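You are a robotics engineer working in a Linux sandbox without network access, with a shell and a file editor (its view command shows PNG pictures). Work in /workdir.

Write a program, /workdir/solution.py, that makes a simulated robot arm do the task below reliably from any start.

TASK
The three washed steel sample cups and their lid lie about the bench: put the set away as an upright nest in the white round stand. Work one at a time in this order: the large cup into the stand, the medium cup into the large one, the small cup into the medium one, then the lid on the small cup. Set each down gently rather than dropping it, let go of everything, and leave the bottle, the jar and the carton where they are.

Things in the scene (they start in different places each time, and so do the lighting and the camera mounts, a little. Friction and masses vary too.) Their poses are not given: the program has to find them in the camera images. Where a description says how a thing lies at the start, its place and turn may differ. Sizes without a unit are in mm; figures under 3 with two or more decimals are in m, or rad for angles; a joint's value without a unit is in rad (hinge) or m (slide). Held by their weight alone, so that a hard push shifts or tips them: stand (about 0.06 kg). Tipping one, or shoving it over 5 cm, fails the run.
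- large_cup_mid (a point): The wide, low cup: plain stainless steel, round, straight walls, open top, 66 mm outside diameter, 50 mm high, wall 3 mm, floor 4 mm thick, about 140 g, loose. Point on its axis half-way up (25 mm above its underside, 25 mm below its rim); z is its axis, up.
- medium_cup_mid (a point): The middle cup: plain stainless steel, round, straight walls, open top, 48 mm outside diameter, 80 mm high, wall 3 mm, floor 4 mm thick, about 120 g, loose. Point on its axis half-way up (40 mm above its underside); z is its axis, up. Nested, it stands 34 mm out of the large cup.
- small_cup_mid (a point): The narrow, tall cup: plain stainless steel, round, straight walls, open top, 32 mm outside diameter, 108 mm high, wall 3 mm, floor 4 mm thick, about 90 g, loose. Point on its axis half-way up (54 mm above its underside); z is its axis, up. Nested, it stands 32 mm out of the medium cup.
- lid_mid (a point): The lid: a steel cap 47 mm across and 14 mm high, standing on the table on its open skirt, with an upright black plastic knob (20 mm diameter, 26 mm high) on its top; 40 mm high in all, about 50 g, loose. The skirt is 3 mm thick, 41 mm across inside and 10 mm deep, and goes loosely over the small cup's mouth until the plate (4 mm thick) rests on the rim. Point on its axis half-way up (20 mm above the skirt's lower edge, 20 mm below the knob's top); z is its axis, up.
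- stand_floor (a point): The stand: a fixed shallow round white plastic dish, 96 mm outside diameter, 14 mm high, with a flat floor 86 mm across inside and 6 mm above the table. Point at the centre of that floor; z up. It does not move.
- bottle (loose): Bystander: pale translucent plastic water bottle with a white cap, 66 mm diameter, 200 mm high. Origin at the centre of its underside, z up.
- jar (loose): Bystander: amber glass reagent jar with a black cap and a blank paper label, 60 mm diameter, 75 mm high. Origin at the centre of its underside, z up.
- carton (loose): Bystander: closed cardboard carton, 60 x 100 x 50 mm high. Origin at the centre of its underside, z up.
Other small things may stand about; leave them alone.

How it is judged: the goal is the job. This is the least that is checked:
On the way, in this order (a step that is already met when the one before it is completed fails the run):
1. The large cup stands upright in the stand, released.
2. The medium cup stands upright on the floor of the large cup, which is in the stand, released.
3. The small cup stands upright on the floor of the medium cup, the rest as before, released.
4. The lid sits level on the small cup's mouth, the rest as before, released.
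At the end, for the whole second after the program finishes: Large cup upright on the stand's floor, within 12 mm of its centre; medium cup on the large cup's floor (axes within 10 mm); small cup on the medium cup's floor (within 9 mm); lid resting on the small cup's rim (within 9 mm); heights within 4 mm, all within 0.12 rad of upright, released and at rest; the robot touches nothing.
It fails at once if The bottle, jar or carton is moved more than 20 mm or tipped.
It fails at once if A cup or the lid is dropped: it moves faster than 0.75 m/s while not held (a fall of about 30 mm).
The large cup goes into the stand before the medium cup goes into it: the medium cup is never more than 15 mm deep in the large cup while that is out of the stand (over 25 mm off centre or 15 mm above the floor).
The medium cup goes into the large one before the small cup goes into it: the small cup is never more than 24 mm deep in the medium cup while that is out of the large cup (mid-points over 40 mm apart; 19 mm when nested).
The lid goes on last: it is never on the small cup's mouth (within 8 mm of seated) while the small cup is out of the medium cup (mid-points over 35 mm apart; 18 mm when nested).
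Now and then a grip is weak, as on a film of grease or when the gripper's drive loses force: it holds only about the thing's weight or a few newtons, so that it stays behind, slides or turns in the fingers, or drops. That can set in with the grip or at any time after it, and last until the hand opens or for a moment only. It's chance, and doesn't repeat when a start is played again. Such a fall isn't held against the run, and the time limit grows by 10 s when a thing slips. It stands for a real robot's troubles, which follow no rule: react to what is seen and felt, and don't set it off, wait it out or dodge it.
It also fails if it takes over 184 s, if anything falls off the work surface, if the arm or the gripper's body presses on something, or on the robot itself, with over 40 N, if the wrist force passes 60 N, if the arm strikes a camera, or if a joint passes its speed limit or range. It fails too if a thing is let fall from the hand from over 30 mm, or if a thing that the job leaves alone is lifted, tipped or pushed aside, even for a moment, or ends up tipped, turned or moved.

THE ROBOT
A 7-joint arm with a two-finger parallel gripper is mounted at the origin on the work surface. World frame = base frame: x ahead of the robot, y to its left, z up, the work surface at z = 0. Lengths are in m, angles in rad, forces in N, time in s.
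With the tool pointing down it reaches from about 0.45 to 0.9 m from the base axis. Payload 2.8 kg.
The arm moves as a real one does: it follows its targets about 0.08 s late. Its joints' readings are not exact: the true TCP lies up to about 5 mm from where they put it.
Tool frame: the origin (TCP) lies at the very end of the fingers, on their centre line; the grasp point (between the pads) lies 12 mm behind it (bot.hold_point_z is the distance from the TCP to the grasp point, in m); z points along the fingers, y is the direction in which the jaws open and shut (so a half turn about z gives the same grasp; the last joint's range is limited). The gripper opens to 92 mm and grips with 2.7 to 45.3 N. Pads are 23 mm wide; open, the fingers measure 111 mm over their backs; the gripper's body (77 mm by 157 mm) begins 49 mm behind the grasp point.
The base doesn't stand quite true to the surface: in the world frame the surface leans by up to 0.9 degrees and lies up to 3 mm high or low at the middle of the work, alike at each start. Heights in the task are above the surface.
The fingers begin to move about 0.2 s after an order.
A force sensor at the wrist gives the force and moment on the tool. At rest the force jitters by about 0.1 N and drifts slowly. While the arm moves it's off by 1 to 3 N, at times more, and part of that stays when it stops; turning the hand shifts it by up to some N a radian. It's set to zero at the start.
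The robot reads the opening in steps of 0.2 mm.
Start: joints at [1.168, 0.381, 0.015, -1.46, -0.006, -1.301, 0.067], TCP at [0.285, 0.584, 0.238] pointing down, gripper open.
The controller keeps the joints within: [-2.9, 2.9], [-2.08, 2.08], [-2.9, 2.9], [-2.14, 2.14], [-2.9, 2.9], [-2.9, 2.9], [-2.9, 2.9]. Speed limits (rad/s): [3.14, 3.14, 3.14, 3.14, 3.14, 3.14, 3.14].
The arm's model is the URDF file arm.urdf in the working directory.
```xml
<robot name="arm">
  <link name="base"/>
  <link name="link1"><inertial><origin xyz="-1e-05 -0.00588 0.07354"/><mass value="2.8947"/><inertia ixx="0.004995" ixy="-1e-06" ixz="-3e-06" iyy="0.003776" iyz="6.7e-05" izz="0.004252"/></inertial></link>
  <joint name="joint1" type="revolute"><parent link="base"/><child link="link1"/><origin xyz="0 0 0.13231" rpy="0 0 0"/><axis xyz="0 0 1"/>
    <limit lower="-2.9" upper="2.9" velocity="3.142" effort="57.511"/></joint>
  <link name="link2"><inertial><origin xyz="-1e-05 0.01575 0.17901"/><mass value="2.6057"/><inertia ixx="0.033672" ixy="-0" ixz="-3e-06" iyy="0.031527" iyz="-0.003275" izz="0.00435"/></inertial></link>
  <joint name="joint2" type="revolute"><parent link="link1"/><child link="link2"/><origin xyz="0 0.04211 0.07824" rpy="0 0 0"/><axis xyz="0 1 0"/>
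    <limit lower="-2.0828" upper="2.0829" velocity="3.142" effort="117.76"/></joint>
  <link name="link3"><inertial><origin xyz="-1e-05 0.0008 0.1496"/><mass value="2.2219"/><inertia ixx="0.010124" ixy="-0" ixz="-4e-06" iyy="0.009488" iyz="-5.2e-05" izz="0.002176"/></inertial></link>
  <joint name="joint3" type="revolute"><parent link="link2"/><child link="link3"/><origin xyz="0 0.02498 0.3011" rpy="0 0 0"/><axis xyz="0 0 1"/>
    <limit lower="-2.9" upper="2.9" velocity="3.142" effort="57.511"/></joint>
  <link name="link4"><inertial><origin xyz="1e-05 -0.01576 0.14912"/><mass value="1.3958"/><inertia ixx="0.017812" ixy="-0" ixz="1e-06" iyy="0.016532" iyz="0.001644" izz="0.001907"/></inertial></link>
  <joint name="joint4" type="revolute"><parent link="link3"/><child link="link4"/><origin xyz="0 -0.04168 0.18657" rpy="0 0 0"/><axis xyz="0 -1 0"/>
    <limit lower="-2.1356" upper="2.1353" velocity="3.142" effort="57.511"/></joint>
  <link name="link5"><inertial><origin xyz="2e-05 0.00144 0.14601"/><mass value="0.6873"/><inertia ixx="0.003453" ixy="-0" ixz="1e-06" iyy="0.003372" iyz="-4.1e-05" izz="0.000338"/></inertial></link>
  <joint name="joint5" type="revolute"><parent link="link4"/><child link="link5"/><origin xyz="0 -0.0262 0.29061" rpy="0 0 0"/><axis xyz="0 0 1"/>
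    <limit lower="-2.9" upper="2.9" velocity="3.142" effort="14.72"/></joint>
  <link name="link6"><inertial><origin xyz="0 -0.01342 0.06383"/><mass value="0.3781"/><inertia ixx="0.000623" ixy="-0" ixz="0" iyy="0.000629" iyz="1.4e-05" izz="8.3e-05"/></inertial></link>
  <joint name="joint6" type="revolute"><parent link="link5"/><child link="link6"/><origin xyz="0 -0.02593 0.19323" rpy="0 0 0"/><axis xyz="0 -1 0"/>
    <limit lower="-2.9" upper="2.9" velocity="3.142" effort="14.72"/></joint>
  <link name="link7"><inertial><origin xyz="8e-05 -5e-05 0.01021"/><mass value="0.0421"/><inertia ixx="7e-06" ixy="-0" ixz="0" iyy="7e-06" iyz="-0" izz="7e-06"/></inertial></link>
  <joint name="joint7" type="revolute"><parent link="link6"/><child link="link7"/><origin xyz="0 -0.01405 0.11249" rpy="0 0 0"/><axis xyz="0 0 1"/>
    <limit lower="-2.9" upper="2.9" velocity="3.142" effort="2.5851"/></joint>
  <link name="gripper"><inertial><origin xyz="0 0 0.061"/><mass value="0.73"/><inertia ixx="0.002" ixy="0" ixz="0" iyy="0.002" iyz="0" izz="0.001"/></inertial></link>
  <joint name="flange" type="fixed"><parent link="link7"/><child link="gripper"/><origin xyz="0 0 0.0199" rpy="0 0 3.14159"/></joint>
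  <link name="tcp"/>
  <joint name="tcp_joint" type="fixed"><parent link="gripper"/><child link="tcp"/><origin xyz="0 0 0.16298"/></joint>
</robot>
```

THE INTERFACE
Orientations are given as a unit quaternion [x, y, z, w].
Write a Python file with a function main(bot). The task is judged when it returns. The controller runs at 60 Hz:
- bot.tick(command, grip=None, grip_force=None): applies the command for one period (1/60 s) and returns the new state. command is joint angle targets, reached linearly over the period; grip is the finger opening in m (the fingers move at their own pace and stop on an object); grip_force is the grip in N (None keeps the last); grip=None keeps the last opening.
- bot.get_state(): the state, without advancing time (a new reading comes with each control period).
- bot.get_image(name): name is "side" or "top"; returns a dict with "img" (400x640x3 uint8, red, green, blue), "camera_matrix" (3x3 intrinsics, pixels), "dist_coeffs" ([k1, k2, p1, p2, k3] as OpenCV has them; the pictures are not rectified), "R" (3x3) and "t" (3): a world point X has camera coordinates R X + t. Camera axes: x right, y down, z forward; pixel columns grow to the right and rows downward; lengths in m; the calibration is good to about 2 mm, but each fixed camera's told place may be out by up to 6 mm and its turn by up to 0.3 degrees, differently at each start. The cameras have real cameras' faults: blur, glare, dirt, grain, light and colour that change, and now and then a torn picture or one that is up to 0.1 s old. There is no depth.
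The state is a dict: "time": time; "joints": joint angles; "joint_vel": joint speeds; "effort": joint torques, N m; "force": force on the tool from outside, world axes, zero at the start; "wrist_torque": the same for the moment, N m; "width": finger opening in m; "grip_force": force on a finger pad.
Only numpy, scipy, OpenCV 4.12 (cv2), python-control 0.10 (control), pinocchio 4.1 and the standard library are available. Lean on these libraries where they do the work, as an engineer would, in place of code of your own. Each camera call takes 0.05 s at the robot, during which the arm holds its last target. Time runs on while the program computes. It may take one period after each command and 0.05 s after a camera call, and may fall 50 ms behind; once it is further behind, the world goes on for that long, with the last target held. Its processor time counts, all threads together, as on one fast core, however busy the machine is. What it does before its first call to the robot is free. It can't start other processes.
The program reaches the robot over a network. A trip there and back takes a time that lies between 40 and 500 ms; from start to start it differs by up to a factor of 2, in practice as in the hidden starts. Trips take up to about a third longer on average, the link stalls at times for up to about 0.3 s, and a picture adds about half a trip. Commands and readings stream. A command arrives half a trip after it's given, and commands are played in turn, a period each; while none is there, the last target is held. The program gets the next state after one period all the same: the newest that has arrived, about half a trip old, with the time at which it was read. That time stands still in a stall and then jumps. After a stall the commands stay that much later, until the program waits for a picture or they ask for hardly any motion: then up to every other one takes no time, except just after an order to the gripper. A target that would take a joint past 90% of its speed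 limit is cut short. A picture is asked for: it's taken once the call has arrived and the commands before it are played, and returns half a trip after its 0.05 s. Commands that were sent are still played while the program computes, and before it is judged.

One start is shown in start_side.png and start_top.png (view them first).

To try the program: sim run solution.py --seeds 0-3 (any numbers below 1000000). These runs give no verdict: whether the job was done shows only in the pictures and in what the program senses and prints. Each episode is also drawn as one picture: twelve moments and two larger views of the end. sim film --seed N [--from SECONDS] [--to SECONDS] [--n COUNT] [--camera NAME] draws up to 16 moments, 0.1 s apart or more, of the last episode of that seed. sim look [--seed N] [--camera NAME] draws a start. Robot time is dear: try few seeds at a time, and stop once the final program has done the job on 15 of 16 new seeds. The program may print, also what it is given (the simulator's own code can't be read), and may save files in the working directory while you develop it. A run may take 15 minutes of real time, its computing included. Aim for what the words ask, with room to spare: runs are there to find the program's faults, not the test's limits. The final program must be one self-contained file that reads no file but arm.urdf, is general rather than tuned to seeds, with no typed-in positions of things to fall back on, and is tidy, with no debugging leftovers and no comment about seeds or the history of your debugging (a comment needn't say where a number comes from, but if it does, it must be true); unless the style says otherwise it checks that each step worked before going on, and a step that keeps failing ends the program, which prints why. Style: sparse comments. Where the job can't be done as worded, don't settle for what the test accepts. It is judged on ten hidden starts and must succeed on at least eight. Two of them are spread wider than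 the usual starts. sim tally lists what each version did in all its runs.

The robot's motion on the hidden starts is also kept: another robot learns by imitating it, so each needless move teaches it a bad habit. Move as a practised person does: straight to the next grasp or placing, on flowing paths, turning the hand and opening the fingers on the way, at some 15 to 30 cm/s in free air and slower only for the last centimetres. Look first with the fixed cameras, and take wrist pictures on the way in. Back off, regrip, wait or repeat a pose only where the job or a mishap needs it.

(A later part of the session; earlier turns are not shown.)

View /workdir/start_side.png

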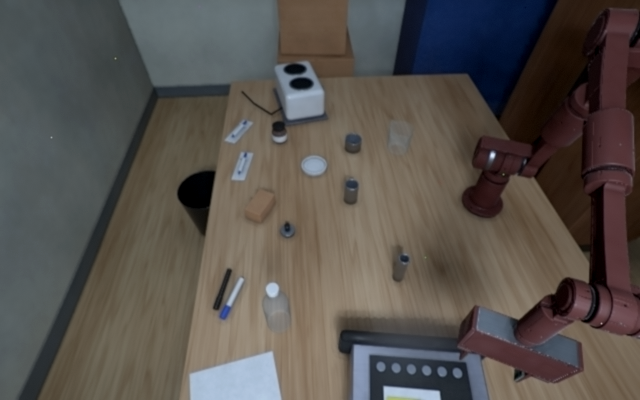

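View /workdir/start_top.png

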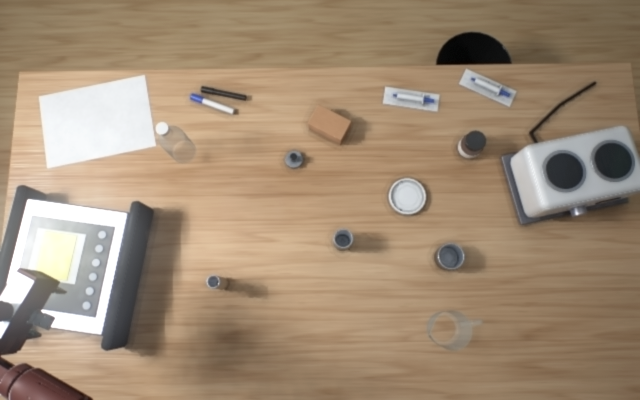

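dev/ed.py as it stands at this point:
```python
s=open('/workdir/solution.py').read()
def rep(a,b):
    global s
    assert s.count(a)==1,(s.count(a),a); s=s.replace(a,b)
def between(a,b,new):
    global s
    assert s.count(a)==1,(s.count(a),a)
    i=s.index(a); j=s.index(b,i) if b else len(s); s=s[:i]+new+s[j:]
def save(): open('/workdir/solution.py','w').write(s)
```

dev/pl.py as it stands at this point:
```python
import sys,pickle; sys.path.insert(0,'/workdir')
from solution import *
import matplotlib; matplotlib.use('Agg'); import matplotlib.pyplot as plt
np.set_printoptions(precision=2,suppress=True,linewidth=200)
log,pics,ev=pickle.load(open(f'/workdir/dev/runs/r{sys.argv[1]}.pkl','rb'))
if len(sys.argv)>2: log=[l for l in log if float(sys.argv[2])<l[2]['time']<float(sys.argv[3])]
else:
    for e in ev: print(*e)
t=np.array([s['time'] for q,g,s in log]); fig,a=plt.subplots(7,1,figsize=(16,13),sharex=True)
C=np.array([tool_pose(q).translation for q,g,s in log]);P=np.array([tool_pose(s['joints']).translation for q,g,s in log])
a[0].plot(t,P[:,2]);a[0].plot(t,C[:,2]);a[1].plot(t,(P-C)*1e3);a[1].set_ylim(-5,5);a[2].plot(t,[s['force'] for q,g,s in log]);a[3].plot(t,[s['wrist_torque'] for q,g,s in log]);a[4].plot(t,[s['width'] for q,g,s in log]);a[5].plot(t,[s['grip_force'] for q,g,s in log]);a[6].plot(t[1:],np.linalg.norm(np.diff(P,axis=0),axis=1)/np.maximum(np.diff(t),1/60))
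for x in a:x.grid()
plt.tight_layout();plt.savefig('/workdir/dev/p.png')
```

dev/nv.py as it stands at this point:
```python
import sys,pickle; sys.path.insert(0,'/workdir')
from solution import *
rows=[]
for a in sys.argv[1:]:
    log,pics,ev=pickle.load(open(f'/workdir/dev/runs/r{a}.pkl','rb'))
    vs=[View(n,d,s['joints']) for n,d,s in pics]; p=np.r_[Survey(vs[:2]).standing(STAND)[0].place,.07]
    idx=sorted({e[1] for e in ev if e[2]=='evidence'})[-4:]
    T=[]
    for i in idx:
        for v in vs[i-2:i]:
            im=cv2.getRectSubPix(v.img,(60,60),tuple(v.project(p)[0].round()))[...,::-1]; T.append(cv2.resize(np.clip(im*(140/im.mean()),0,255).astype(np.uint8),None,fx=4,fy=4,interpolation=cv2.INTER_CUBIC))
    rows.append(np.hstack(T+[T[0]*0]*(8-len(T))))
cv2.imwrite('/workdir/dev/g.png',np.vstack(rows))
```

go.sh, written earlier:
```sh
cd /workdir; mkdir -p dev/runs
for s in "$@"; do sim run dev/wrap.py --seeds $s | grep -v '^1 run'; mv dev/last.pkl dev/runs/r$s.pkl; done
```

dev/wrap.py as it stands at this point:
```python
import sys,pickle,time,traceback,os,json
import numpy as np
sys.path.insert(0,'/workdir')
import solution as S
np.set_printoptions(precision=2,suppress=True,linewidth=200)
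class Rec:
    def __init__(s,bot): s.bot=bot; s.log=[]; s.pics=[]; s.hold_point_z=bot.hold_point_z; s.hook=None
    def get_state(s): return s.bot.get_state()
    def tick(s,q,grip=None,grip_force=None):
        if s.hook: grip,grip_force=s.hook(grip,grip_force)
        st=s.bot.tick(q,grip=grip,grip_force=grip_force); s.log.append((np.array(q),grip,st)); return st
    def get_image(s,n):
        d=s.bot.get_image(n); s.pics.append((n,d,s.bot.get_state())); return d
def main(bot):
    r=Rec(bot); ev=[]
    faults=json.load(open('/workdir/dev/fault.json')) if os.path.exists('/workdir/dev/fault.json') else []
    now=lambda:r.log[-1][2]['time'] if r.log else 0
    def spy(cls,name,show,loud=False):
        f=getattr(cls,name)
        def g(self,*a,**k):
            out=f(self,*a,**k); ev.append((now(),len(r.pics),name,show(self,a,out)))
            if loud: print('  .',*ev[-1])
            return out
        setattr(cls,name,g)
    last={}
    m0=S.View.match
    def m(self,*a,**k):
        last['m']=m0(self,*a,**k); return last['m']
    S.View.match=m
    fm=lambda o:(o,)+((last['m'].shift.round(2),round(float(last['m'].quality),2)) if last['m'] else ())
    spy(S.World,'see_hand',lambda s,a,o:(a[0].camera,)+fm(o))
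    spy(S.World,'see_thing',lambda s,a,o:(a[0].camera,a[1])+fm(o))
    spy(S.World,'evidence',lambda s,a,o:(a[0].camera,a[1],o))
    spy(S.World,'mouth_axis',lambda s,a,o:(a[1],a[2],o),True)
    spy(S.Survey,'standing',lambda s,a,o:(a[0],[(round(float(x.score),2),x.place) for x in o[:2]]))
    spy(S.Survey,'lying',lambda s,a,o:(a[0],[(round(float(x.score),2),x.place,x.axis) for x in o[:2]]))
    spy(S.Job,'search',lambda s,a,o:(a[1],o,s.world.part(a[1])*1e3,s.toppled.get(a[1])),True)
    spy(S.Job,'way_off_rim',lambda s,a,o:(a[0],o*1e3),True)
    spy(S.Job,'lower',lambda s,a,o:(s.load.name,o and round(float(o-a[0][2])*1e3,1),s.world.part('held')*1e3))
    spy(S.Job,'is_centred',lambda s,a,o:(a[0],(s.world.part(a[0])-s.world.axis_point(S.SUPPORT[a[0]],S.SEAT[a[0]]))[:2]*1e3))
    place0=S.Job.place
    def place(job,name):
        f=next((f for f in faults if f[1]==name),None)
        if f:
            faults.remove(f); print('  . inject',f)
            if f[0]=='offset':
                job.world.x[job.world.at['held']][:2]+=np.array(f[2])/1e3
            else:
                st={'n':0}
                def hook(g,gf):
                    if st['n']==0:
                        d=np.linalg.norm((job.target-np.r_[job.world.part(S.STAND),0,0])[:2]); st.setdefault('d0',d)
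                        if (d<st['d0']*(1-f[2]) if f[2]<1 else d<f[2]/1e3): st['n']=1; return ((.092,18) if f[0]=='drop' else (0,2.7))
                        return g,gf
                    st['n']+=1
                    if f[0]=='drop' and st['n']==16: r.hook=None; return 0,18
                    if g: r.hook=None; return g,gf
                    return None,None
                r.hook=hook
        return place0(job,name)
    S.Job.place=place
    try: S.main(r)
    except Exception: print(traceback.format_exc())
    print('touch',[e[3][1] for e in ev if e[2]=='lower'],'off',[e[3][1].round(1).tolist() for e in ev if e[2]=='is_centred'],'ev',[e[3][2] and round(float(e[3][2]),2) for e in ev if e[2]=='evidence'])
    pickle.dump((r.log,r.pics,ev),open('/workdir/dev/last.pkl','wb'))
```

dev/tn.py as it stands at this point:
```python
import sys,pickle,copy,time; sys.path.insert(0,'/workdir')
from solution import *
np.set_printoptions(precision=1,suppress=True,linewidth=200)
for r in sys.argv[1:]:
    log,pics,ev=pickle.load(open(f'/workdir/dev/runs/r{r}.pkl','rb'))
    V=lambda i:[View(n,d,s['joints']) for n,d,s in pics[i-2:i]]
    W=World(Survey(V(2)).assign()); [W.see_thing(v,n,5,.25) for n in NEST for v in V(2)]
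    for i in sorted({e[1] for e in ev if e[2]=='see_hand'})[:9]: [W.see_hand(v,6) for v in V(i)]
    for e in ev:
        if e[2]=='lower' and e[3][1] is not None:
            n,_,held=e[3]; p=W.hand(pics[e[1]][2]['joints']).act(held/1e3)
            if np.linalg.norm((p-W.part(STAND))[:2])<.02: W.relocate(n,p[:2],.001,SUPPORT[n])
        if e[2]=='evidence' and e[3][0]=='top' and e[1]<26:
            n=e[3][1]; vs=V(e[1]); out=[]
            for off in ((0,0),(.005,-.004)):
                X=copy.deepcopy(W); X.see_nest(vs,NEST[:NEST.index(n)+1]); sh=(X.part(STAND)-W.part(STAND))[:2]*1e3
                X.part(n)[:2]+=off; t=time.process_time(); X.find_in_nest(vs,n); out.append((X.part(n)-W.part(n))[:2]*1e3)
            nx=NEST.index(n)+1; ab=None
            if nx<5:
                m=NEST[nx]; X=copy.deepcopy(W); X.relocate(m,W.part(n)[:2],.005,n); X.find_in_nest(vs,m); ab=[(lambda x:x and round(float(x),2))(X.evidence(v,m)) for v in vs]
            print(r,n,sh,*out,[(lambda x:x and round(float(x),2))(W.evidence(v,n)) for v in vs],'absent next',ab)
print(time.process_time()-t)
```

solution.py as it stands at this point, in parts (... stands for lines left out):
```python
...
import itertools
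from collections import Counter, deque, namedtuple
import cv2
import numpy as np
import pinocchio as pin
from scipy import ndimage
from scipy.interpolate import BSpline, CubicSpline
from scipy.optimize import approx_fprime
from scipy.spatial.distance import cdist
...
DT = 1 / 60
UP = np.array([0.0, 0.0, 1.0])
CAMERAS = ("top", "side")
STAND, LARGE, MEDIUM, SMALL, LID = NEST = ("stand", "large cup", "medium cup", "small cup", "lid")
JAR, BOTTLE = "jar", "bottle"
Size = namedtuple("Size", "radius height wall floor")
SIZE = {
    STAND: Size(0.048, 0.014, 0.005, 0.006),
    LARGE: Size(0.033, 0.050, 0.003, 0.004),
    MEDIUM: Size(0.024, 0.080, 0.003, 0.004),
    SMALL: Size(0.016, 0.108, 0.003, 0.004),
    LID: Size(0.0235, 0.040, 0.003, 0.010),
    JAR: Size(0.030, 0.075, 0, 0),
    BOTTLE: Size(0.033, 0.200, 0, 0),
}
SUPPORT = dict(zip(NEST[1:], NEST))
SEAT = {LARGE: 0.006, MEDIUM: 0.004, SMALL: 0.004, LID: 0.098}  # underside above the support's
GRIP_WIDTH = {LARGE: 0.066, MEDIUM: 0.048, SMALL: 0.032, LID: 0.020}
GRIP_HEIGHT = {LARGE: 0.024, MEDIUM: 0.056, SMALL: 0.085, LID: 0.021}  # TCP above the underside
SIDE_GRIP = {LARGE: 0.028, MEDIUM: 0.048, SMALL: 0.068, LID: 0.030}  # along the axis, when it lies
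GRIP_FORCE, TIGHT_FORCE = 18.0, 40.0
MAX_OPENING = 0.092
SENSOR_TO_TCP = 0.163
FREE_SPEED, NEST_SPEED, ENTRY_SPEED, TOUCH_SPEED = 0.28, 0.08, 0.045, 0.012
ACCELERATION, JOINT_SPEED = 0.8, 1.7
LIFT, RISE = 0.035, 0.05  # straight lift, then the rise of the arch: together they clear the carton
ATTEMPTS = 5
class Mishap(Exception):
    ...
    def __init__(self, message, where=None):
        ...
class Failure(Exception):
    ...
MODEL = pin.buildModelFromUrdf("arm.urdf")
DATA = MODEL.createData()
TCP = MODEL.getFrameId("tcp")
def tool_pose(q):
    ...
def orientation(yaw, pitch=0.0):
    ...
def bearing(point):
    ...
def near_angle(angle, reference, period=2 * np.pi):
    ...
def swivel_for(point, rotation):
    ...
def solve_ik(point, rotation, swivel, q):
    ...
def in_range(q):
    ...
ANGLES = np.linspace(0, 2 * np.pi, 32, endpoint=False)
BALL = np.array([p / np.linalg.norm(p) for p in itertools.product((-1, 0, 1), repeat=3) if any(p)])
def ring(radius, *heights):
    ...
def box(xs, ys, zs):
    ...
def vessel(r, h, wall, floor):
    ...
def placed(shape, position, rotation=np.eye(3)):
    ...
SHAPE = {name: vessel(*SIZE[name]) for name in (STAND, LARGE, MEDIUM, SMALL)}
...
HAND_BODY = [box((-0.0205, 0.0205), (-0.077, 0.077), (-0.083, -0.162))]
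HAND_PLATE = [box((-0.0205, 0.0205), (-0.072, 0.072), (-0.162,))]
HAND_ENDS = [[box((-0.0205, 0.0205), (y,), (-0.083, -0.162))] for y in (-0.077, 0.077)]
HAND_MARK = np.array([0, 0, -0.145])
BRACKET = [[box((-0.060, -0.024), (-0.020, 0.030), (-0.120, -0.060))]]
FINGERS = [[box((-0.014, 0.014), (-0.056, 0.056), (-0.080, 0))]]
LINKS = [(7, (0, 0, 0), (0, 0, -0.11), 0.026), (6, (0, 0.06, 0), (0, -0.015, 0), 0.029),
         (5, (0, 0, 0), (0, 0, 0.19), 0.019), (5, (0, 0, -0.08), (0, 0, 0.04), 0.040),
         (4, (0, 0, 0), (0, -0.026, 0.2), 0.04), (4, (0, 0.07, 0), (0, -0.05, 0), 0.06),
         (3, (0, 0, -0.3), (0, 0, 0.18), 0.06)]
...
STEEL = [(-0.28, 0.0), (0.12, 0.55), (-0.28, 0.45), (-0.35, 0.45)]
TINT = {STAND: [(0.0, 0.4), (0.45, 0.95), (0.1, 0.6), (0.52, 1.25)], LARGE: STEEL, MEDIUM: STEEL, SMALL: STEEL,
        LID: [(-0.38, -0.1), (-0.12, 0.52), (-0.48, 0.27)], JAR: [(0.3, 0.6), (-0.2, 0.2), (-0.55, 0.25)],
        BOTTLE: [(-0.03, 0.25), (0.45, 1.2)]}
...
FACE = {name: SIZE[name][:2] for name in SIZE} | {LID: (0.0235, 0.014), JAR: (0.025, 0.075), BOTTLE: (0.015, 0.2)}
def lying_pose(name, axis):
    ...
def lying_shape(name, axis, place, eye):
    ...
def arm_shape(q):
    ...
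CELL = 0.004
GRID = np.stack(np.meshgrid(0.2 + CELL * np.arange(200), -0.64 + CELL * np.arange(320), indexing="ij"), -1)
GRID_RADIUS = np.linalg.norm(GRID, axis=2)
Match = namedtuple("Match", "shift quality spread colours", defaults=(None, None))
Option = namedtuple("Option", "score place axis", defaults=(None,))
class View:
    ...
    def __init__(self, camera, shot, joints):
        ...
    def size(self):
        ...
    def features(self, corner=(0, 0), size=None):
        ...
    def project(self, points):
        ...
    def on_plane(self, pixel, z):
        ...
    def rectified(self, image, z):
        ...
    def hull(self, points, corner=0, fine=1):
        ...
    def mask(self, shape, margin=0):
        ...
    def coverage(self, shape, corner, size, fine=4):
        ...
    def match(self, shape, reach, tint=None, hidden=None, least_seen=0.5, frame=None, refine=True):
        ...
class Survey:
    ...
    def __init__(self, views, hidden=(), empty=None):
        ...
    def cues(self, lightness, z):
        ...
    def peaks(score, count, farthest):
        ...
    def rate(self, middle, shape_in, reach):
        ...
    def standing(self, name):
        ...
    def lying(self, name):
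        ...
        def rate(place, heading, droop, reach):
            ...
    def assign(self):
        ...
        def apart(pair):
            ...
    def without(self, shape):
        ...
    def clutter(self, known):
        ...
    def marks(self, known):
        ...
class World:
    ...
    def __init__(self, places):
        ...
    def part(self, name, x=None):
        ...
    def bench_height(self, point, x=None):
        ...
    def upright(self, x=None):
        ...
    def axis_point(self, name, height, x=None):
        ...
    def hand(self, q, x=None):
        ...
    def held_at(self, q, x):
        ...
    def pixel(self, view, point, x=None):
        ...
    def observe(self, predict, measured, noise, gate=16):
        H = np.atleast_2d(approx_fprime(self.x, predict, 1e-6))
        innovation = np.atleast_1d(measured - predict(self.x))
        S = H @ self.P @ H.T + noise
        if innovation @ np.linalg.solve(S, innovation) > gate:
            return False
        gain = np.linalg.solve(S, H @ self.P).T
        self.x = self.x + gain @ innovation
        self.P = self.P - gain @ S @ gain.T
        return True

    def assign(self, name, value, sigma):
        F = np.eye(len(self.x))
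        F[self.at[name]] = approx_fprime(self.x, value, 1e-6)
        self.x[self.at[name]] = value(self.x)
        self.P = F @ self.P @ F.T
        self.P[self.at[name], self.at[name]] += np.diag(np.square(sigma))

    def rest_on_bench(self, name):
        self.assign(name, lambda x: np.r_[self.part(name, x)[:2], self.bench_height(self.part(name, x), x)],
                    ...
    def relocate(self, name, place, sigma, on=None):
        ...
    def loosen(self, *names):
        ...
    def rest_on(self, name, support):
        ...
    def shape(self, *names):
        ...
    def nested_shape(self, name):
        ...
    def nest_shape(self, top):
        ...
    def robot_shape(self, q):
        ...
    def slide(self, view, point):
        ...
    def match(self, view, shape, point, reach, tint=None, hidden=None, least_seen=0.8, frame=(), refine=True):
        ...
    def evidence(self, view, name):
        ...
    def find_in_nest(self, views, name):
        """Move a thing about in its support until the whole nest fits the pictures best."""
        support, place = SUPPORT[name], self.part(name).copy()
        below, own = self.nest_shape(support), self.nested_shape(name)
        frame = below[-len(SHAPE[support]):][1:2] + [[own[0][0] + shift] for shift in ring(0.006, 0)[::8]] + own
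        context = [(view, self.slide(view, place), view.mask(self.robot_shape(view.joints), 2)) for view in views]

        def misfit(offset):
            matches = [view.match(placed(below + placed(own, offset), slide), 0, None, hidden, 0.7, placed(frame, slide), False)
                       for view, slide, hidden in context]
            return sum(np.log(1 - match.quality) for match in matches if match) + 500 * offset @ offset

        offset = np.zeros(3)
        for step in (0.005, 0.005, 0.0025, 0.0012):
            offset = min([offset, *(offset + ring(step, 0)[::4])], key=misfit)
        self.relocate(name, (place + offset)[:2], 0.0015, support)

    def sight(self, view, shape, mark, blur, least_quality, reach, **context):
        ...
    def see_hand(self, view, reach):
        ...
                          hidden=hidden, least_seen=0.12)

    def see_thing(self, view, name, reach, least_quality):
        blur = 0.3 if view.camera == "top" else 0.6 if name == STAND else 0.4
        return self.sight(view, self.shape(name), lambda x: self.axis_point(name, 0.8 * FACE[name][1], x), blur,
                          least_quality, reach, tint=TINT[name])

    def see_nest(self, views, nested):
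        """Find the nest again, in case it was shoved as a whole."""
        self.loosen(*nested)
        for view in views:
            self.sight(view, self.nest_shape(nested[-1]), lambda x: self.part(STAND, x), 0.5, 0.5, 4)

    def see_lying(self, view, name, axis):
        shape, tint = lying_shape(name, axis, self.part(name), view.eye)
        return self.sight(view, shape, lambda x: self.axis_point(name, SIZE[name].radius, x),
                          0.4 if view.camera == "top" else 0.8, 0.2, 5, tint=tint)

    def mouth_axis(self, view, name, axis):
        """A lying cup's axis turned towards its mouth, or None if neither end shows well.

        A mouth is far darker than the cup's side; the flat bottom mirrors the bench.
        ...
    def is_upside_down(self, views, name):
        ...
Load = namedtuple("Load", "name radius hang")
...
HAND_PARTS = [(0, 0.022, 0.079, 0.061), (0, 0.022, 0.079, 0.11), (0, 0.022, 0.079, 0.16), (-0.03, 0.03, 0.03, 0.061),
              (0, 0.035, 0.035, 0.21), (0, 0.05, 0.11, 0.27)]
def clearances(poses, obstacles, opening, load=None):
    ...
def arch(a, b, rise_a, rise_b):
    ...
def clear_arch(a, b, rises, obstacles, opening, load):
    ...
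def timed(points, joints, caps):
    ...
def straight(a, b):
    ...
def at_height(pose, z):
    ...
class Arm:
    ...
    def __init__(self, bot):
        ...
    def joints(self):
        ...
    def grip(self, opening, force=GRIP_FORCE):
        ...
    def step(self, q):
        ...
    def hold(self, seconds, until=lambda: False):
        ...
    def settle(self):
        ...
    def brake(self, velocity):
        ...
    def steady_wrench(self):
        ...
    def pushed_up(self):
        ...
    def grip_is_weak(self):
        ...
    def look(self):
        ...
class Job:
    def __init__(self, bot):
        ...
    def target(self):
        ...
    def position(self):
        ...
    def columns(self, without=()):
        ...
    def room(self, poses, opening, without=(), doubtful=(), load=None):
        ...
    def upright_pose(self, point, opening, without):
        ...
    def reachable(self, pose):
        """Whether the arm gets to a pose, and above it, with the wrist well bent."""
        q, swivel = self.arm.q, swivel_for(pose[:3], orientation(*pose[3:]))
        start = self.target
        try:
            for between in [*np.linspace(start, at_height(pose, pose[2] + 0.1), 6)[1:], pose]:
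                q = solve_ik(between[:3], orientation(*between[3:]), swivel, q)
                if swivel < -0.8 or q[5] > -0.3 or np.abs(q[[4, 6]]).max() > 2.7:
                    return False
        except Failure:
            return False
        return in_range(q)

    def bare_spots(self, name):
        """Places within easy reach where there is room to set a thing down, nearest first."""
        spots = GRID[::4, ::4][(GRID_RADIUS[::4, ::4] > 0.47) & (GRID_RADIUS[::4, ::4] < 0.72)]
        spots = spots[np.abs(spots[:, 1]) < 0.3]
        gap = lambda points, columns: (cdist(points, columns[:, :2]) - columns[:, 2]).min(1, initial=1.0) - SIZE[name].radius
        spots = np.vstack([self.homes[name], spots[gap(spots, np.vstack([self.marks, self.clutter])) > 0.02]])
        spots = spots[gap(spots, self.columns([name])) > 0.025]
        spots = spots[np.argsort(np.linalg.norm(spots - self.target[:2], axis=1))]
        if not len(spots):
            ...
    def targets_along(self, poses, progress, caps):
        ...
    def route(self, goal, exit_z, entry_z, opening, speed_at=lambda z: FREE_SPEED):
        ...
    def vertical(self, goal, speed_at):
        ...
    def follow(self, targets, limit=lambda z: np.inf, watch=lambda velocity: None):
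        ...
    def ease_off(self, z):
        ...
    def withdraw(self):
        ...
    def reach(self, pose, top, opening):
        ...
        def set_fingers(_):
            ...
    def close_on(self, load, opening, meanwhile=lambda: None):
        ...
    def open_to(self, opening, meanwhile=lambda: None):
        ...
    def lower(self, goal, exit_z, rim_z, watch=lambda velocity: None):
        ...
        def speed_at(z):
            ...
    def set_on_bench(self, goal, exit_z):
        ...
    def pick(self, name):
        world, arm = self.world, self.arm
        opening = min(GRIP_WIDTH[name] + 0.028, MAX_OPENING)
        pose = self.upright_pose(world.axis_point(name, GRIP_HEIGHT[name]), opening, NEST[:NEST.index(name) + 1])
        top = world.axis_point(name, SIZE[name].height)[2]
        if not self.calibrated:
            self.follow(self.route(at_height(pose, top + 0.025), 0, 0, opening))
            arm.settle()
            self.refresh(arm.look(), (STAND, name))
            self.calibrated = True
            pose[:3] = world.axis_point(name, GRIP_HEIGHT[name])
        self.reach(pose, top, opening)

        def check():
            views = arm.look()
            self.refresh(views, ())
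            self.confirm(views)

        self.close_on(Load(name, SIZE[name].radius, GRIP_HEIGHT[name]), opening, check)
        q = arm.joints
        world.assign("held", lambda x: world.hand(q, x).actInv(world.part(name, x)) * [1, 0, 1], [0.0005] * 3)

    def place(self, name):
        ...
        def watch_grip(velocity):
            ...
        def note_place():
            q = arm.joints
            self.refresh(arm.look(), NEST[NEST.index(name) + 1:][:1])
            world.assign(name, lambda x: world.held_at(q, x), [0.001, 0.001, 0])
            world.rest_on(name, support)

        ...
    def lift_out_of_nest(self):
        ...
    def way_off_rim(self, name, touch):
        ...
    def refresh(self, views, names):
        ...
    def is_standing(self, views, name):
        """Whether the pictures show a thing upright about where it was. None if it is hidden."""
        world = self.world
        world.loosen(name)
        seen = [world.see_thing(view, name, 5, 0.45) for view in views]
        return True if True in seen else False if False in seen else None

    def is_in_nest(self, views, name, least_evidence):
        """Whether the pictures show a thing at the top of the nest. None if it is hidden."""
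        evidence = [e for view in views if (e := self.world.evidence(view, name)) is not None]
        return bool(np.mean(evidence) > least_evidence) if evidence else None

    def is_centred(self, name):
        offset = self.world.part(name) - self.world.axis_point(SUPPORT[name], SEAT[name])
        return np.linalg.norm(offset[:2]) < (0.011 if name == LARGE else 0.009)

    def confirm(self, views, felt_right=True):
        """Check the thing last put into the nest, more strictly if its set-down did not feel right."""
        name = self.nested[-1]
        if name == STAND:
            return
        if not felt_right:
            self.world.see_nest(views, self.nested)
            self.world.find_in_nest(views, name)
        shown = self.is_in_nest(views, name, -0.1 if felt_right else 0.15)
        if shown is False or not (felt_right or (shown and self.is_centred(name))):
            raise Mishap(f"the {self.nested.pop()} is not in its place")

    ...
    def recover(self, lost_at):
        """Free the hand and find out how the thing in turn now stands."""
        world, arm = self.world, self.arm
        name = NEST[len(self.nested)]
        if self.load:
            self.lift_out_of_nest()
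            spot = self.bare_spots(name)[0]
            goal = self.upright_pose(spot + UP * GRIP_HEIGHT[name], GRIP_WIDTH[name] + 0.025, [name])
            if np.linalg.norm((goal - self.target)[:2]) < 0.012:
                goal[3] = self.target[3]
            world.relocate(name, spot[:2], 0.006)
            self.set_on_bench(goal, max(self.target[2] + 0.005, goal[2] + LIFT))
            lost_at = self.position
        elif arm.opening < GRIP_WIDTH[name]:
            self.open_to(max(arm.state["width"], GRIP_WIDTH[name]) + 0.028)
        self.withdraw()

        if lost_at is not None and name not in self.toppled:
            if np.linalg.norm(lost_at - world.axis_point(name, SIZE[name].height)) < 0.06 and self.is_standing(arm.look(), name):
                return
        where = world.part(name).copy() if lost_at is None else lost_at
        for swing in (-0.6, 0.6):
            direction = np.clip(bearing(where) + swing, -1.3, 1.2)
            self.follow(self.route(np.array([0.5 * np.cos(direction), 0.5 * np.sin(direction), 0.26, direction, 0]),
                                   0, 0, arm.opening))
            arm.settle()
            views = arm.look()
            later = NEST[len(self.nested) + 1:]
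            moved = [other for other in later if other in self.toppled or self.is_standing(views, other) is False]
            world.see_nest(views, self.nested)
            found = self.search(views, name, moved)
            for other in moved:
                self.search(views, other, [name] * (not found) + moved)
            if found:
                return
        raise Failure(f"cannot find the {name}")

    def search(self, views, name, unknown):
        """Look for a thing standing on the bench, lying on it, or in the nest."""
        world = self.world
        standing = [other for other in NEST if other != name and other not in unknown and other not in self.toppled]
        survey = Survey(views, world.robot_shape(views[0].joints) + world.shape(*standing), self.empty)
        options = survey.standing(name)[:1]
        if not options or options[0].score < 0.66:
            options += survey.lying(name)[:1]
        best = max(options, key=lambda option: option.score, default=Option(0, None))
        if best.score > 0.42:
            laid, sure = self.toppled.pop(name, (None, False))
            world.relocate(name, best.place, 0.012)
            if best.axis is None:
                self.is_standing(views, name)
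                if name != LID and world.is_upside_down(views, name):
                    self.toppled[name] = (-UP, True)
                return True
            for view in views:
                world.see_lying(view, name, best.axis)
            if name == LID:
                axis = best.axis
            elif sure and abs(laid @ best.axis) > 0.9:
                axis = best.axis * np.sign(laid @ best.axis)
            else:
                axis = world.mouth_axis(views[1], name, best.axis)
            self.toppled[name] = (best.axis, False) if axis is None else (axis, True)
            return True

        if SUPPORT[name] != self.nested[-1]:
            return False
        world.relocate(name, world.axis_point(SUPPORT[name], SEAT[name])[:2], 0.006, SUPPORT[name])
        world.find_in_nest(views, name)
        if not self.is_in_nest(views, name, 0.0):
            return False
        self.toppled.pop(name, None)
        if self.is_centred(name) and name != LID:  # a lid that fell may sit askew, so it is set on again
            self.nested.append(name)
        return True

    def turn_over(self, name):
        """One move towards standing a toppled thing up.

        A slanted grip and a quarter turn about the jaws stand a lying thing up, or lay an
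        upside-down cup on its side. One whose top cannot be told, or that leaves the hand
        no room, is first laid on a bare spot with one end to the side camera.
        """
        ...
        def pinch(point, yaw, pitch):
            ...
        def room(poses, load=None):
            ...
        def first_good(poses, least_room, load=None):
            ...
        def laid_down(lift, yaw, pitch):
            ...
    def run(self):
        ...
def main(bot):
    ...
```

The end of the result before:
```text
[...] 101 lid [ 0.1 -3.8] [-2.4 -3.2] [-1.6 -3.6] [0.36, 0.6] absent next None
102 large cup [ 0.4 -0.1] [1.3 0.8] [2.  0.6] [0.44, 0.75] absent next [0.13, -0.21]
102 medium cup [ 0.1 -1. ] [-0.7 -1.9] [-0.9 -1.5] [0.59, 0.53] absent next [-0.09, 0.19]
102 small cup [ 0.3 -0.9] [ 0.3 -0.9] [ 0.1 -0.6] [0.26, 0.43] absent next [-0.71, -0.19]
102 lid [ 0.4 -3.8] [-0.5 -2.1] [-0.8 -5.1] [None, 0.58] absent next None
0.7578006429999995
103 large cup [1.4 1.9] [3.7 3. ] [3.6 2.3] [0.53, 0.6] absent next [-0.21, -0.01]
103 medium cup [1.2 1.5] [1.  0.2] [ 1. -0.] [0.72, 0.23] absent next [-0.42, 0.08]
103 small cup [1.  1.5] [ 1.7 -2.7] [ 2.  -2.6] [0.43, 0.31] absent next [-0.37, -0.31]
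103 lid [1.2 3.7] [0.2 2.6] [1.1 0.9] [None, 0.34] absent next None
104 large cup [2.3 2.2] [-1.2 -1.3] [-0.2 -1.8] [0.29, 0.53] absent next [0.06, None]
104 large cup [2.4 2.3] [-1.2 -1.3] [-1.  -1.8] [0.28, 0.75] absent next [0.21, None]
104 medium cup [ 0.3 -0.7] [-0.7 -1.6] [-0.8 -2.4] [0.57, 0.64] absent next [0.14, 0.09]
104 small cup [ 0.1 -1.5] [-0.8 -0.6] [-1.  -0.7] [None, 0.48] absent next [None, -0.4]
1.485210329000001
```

```bash
cd /workdir; python - <<'E'
import sys; sys.path.insert(0,'dev')
from ed import *
rep("        self.relocate(name, (place + offset)[:2], 0.0015, support)\n","        self.observe(lambda x: self.part(name, x)[:2], (place + offset)[:2], 0.002 ** 2 * np.eye(2), np.inf)\n")
between("    def see_nest(","    def see_lying",'''    def see_nest(self, views, nested):
        """Follow the nest if it has clearly been shoved as a whole."""
        before, stand = (self.x.copy(), self.P.copy()), self.part(STAND).copy()
        self.loosen(*nested)
        for view in views:
            self.sight(view, self.nest_shape(nested[-1]), lambda x: self.part(STAND, x), 0.5, 0.5, 4)
        if np.linalg.norm(self.part(STAND) - stand) < 0.004:
            self.x, self.P = before

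''')
between("    def is_in_nest(","    def is_centred",'''    def is_in_nest(self, views, name, strict):
        """Whether the pictures show a thing at the top of the nest; if not strict, whether they allow it."""
        evidence = [e for view in views if (e := self.world.evidence(view, name)) is not None]
        return min(evidence, default=0) > 0.12 if strict else max(evidence, default=1) > 0

''')
between("        shown = self.is_in_nest(","            raise Mishap(f\"the {self.nested.pop()}",'''        if not self.is_in_nest(views, name, not felt_right) or not (felt_right or self.is_centred(name)):
''')
rep('''            q = arm.joints
            self.refresh(arm.look(), NEST''','''            q, sigma = arm.joints, 0.001 if felt_right else 0.003
            self.refresh(arm.look(), NEST''')
rep("world.held_at(q, x), [0.001, 0.001, 0])","world.held_at(q, x), [sigma, sigma, 0])")
between("        if SUPPORT[name] != self.nested[-1]:","    def turn_over",'''        return False

    def search_nest(self, views, name, strict):
        """Look for a thing in the nest, and count it as put away if it sits properly."""
        world = self.world
        world.relocate(name, world.axis_point(SUPPORT[name], SEAT[name])[:2], 0.006, SUPPORT[name])
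        world.find_in_nest(views, name)
        if not self.is_in_nest(views, name, strict):
            return False
        self.toppled.pop(name, None)
        if self.is_centred(name) and name != LID:  # a lid that fell may sit askew, so it is set on again
            self.nested.append(name)
        return True

''')
rep("            return True\n\n        return False\n","            return True\n        return False\n")
rep('''    def search(self, views, name, unknown):
        """Look for a thing standing on the bench, lying on it, or in the nest."""''','''    def search_bench(self, views, name, unknown):
        """Look for a thing standing or lying on the bench."""''')
rep('''            found = self.search(views, name, moved)
            for other in moved:
                self.search(views, other, [name] * (not found) + moved)
            if found:
''','''            found = self.search_bench(views, name, moved)
            for other in moved:
                self.search_bench(views, other, moved if found else [name, *moved])
            if found or (near_nest and self.search_nest(views, name, strict=swing < 0)):
''')
rep("        for swing in (-0.6, 0.6):\n","        near_nest = np.linalg.norm((where - world.part(STAND))[:2]) < 0.12\n        for swing in (-0.6, 0.6):\n")
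between("        if best.score > 0.42:","    def search_nest",'''        if best.score < 0.42:
            return False

        laid, sure = self.toppled.pop(name, (None, False))
        world.relocate(name, best.place, 0.012)
        if best.axis is None:
            self.is_standing(views, name)
            if name != LID and world.is_upside_down(views, name):
                self.toppled[name] = (-UP, True)
            return True
        for view in views:
            world.see_lying(view, name, best.axis)
        if name == LID:
            axis = best.axis
        elif sure and abs(laid @ best.axis) > 0.9:
            axis = best.axis * np.sign(laid @ best.axis)
        else:
            axis = world.mouth_axis(views[1], name, best.axis)
        self.toppled[name] = (best.axis, False) if axis is None else (axis, True)
        return True

''')
save()
s=open('dev/wrap.py').read()
s=s.replace("spy(S.Job,'search',","spy(S.Job,'search_nest',lambda s,a,o:(a[1],o),True)\n    spy(S.Job,'search_bench',")
s=s.replace("(o,)+((last['m'].shift.round(2),round(float(last['m'].quality),2)) if last['m'] else ())","(o,)+((last['m'].shift.round(2),round(float(last['m'].quality),2)) if last['m'] else ())")
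open('dev/wrap.py','w').write(s)
E
python dev/pl.py 100 12 24
echo '[["drop","large cup",3],["offset","medium cup",[6,5]],["drop","small cup",0.4],["drop","lid",3]]' > dev/fault.json; bash dev/go.sh 105 4;  python dev/nv.py 105 4
```

View /workdir/dev/p.png

View /workdir/dev/g.png

```text
seed 105: ran (94.62 s, 1.97 s of it while the program computed)
  peaks (forces smoothed over 0.04 s; joint_speed as a share of its limit): {'wrist_N': 22.34, 'joint_speed': 0.58}
  printed:
      . inject ['drop', 'large cup', 3]
      . inject ['offset', 'medium cup', [6, 5]]
      . inject ['drop', 'small cup', 0.4]
    Mishap: the grip on the small cup went weak.
    Mishap: the small cup slipped out of the fingers.
      . 27.9667 18 mouth_axis ('small cup', array([-0.95,  0.31, -0.  ]), None)
      . 27.9667 18 search_bench ('small cup', True, array([456.14, 193.47,  -1.34]), (array([-0.95,  0.31, -0.  ]), False))
    The small cup has fallen over: turning it.
      . 37.9833 20 mouth_axis ('small cup', array([ 0.,  1., -0.]), array([-0., -1.,  0.]))
      . 37.9833 20 search_bench ('small cup', True, array([505.31,  92.27,  -0.81]), (array([-0., -1.,  0.]), True))
    The small cup has fallen over: turning it.
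      . 49.2167 22 search_bench ('small cup', True, array([ 439.84, -270.39,   -0.51]), (array([-0., -0., -1.]), True))
    The small cup has fallen over: turning it.
      . 60.7083 24 search_bench ('small cup', True, array([500.01,  81.8 ,  -1.01]), (array([-0., -1.,  0.]), True))
    The small cup has fallen over: turning it.
      . 71.9083 26 search_bench ('small cup', True, array([ 409.01, -253.31,   -0.82]), None)
    The small cup stopped 79 mm short: feeling for the opening.
      . 80.0833 28 way_off_rim ('small cup', array([0., 0.]))
      . inject ['drop', 'lid', 3]
    The set is put away.
    touch [5.1, -1.1, 0.3, 2.7, 1.4, 1.6, 78.8, 2.9, 0.7] off [[5.6, -2.7], [0.8, -1.5]] ev [None, 0.35, 0.33, 0.34, 0.52, 0.26, 0.52, 0.24, None, 0.41, 0.9, 0.39, None, 0.59]
seed 105 drawn, picture: /workdir/pics/film_33_105.png
seed 4: ran (72.9 s, 1.71 s of it while the program computed)
  peaks (forces smoothed over 0.04 s; joint_speed as a share of its limit): {'wrist_N': 15.59, 'joint_speed': 0.57}
  printed:
      . inject ['drop', 'large cup', 3]
      . inject ['offset', 'medium cup', [6, 5]]
    The medium cup stopped 43 mm short: feeling for the opening.
      . 17.0 12 way_off_rim ('medium cup', array([0., 0.]))
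      . inject ['drop', 'small cup', 0.4]
    Mishap: the small cup slipped out of the fingers.
      . 29.5417 20 mouth_axis ('small cup', array([-0.05,  1.  , -0.  ]), None)
      . 29.5417 20 search_bench ('small cup', True, array([589.94, 306.31,   1.1 ]), (array([-0.05,  1.  , -0.  ]), False))
    The small cup has fallen over: turning it.
      . 41.75 22 mouth_axis ('small cup', array([ 0.,  1., -0.]), array([ 0.,  1., -0.]))
      . 41.75 22 search_bench ('small cup', True, array([665.29, -80.23,   0.06]), (array([ 0.,  1., -0.]), True))
    The small cup has fallen over: turning it.
      . 53.35 24 search_bench ('small cup', True, array([ 452.86, -289.18,   -1.64]), None)
      . inject ['drop', 'lid', 3]
    The set is put away.
    touch [5.9, 43.1, -0.9, 1.9, 1.7, 0.4, 3.0] off [[3.5, -1.1], [-5.0, 3.5], [0.4, -4.7]] ev [None, 0.75, 0.4, 0.75, None, 0.32, 0.68, 0.34, 0.7, 0.31, 0.35, 0.18, None, 0.42]
seed 4 drawn, picture: /workdir/pics/film_34_4.png
```

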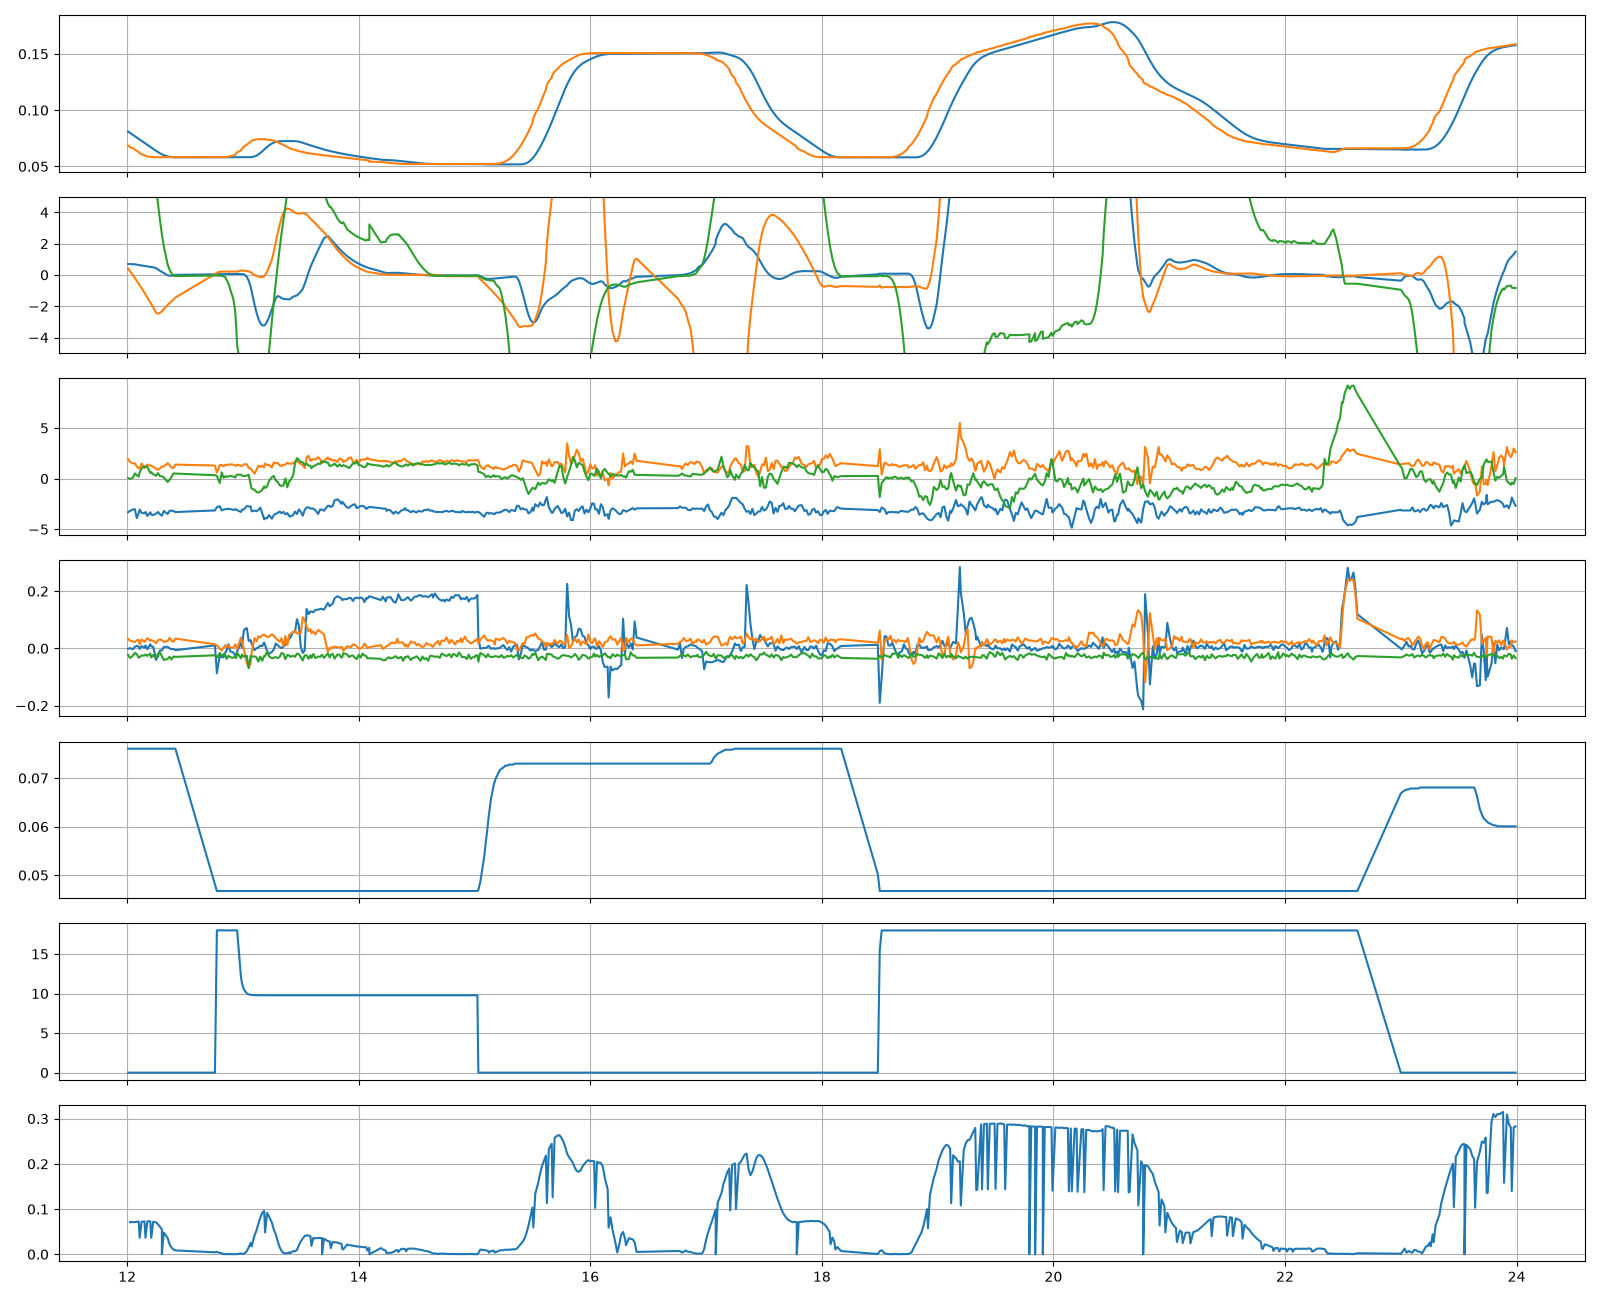

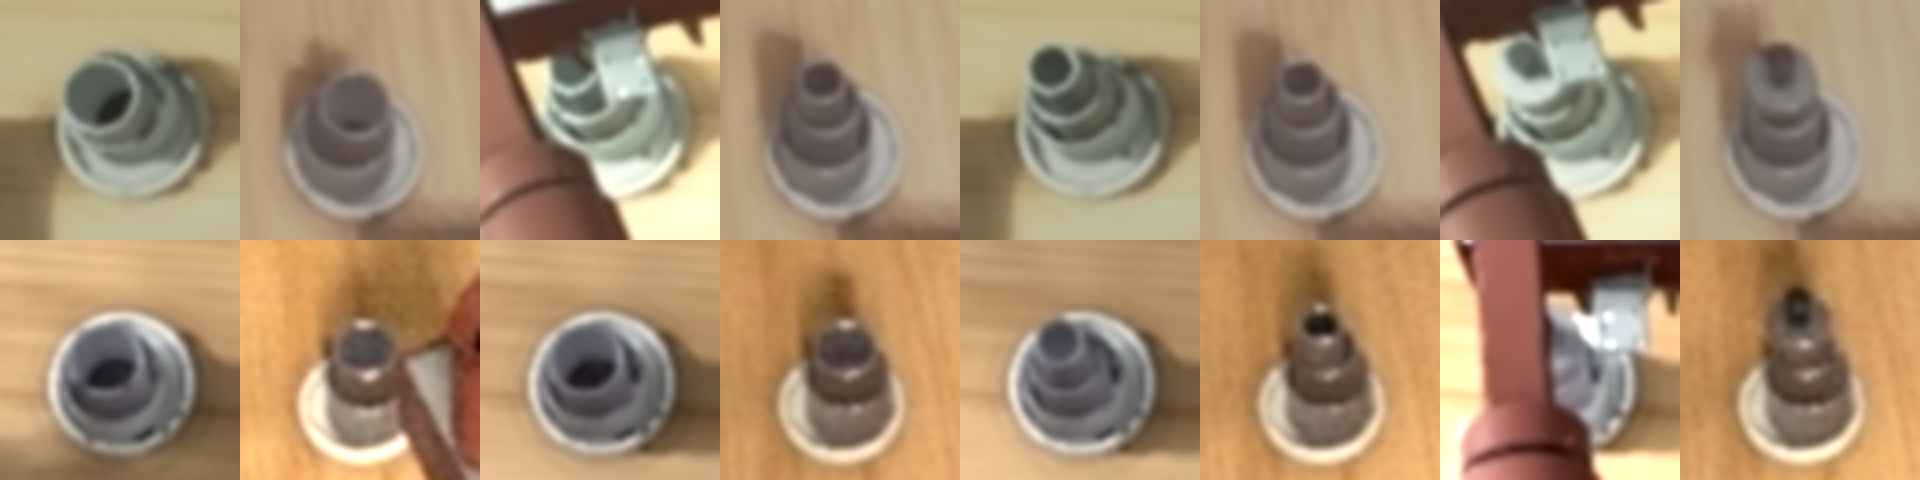

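```bash
cd /workdir; python - <<'E'
import sys,pickle; sys.path.insert(0,'/workdir')
from solution import *
import matplotlib; matplotlib.use('Agg'); import matplotlib.pyplot as plt
fig,a=plt.subplots(3,4,figsize=(19,10))
for k,(r,tc) in enumerate(((105,79),(4,16),(102,None),(104,None))):
    log=pickle.load(open(f'dev/runs/r{r}.pkl','rb'))[0]
    if tc is None: tc=max(log,key=lambda l:np.linalg.norm(l[2]['force']))[2]['time']
    L=[l for l in log if abs(l[2]['time']-tc)<1.5]; t=[l[2]['time'] for l in L]
    a[0,k].plot(t,[tool_pose(l[0]).translation[2]*1e3 for l in L]);a[0,k].plot(t,[tool_pose(l[2]['joints']).translation[2]*1e3 for l in L]); z=tool_pose(L[len(L)//2][0]).translation[2]*1e3; a[0,k].set_ylim(z-15,z+20)
    a[1,k].plot(t,[l[2]['force'] for l in L]);a[2,k].plot(t,[l[2]['wrist_torque'] for l in L])
for x in a.ravel(): x.grid()
plt.tight_layout();plt.savefig('dev/p.png')
E
```

View /workdir/dev/p.png

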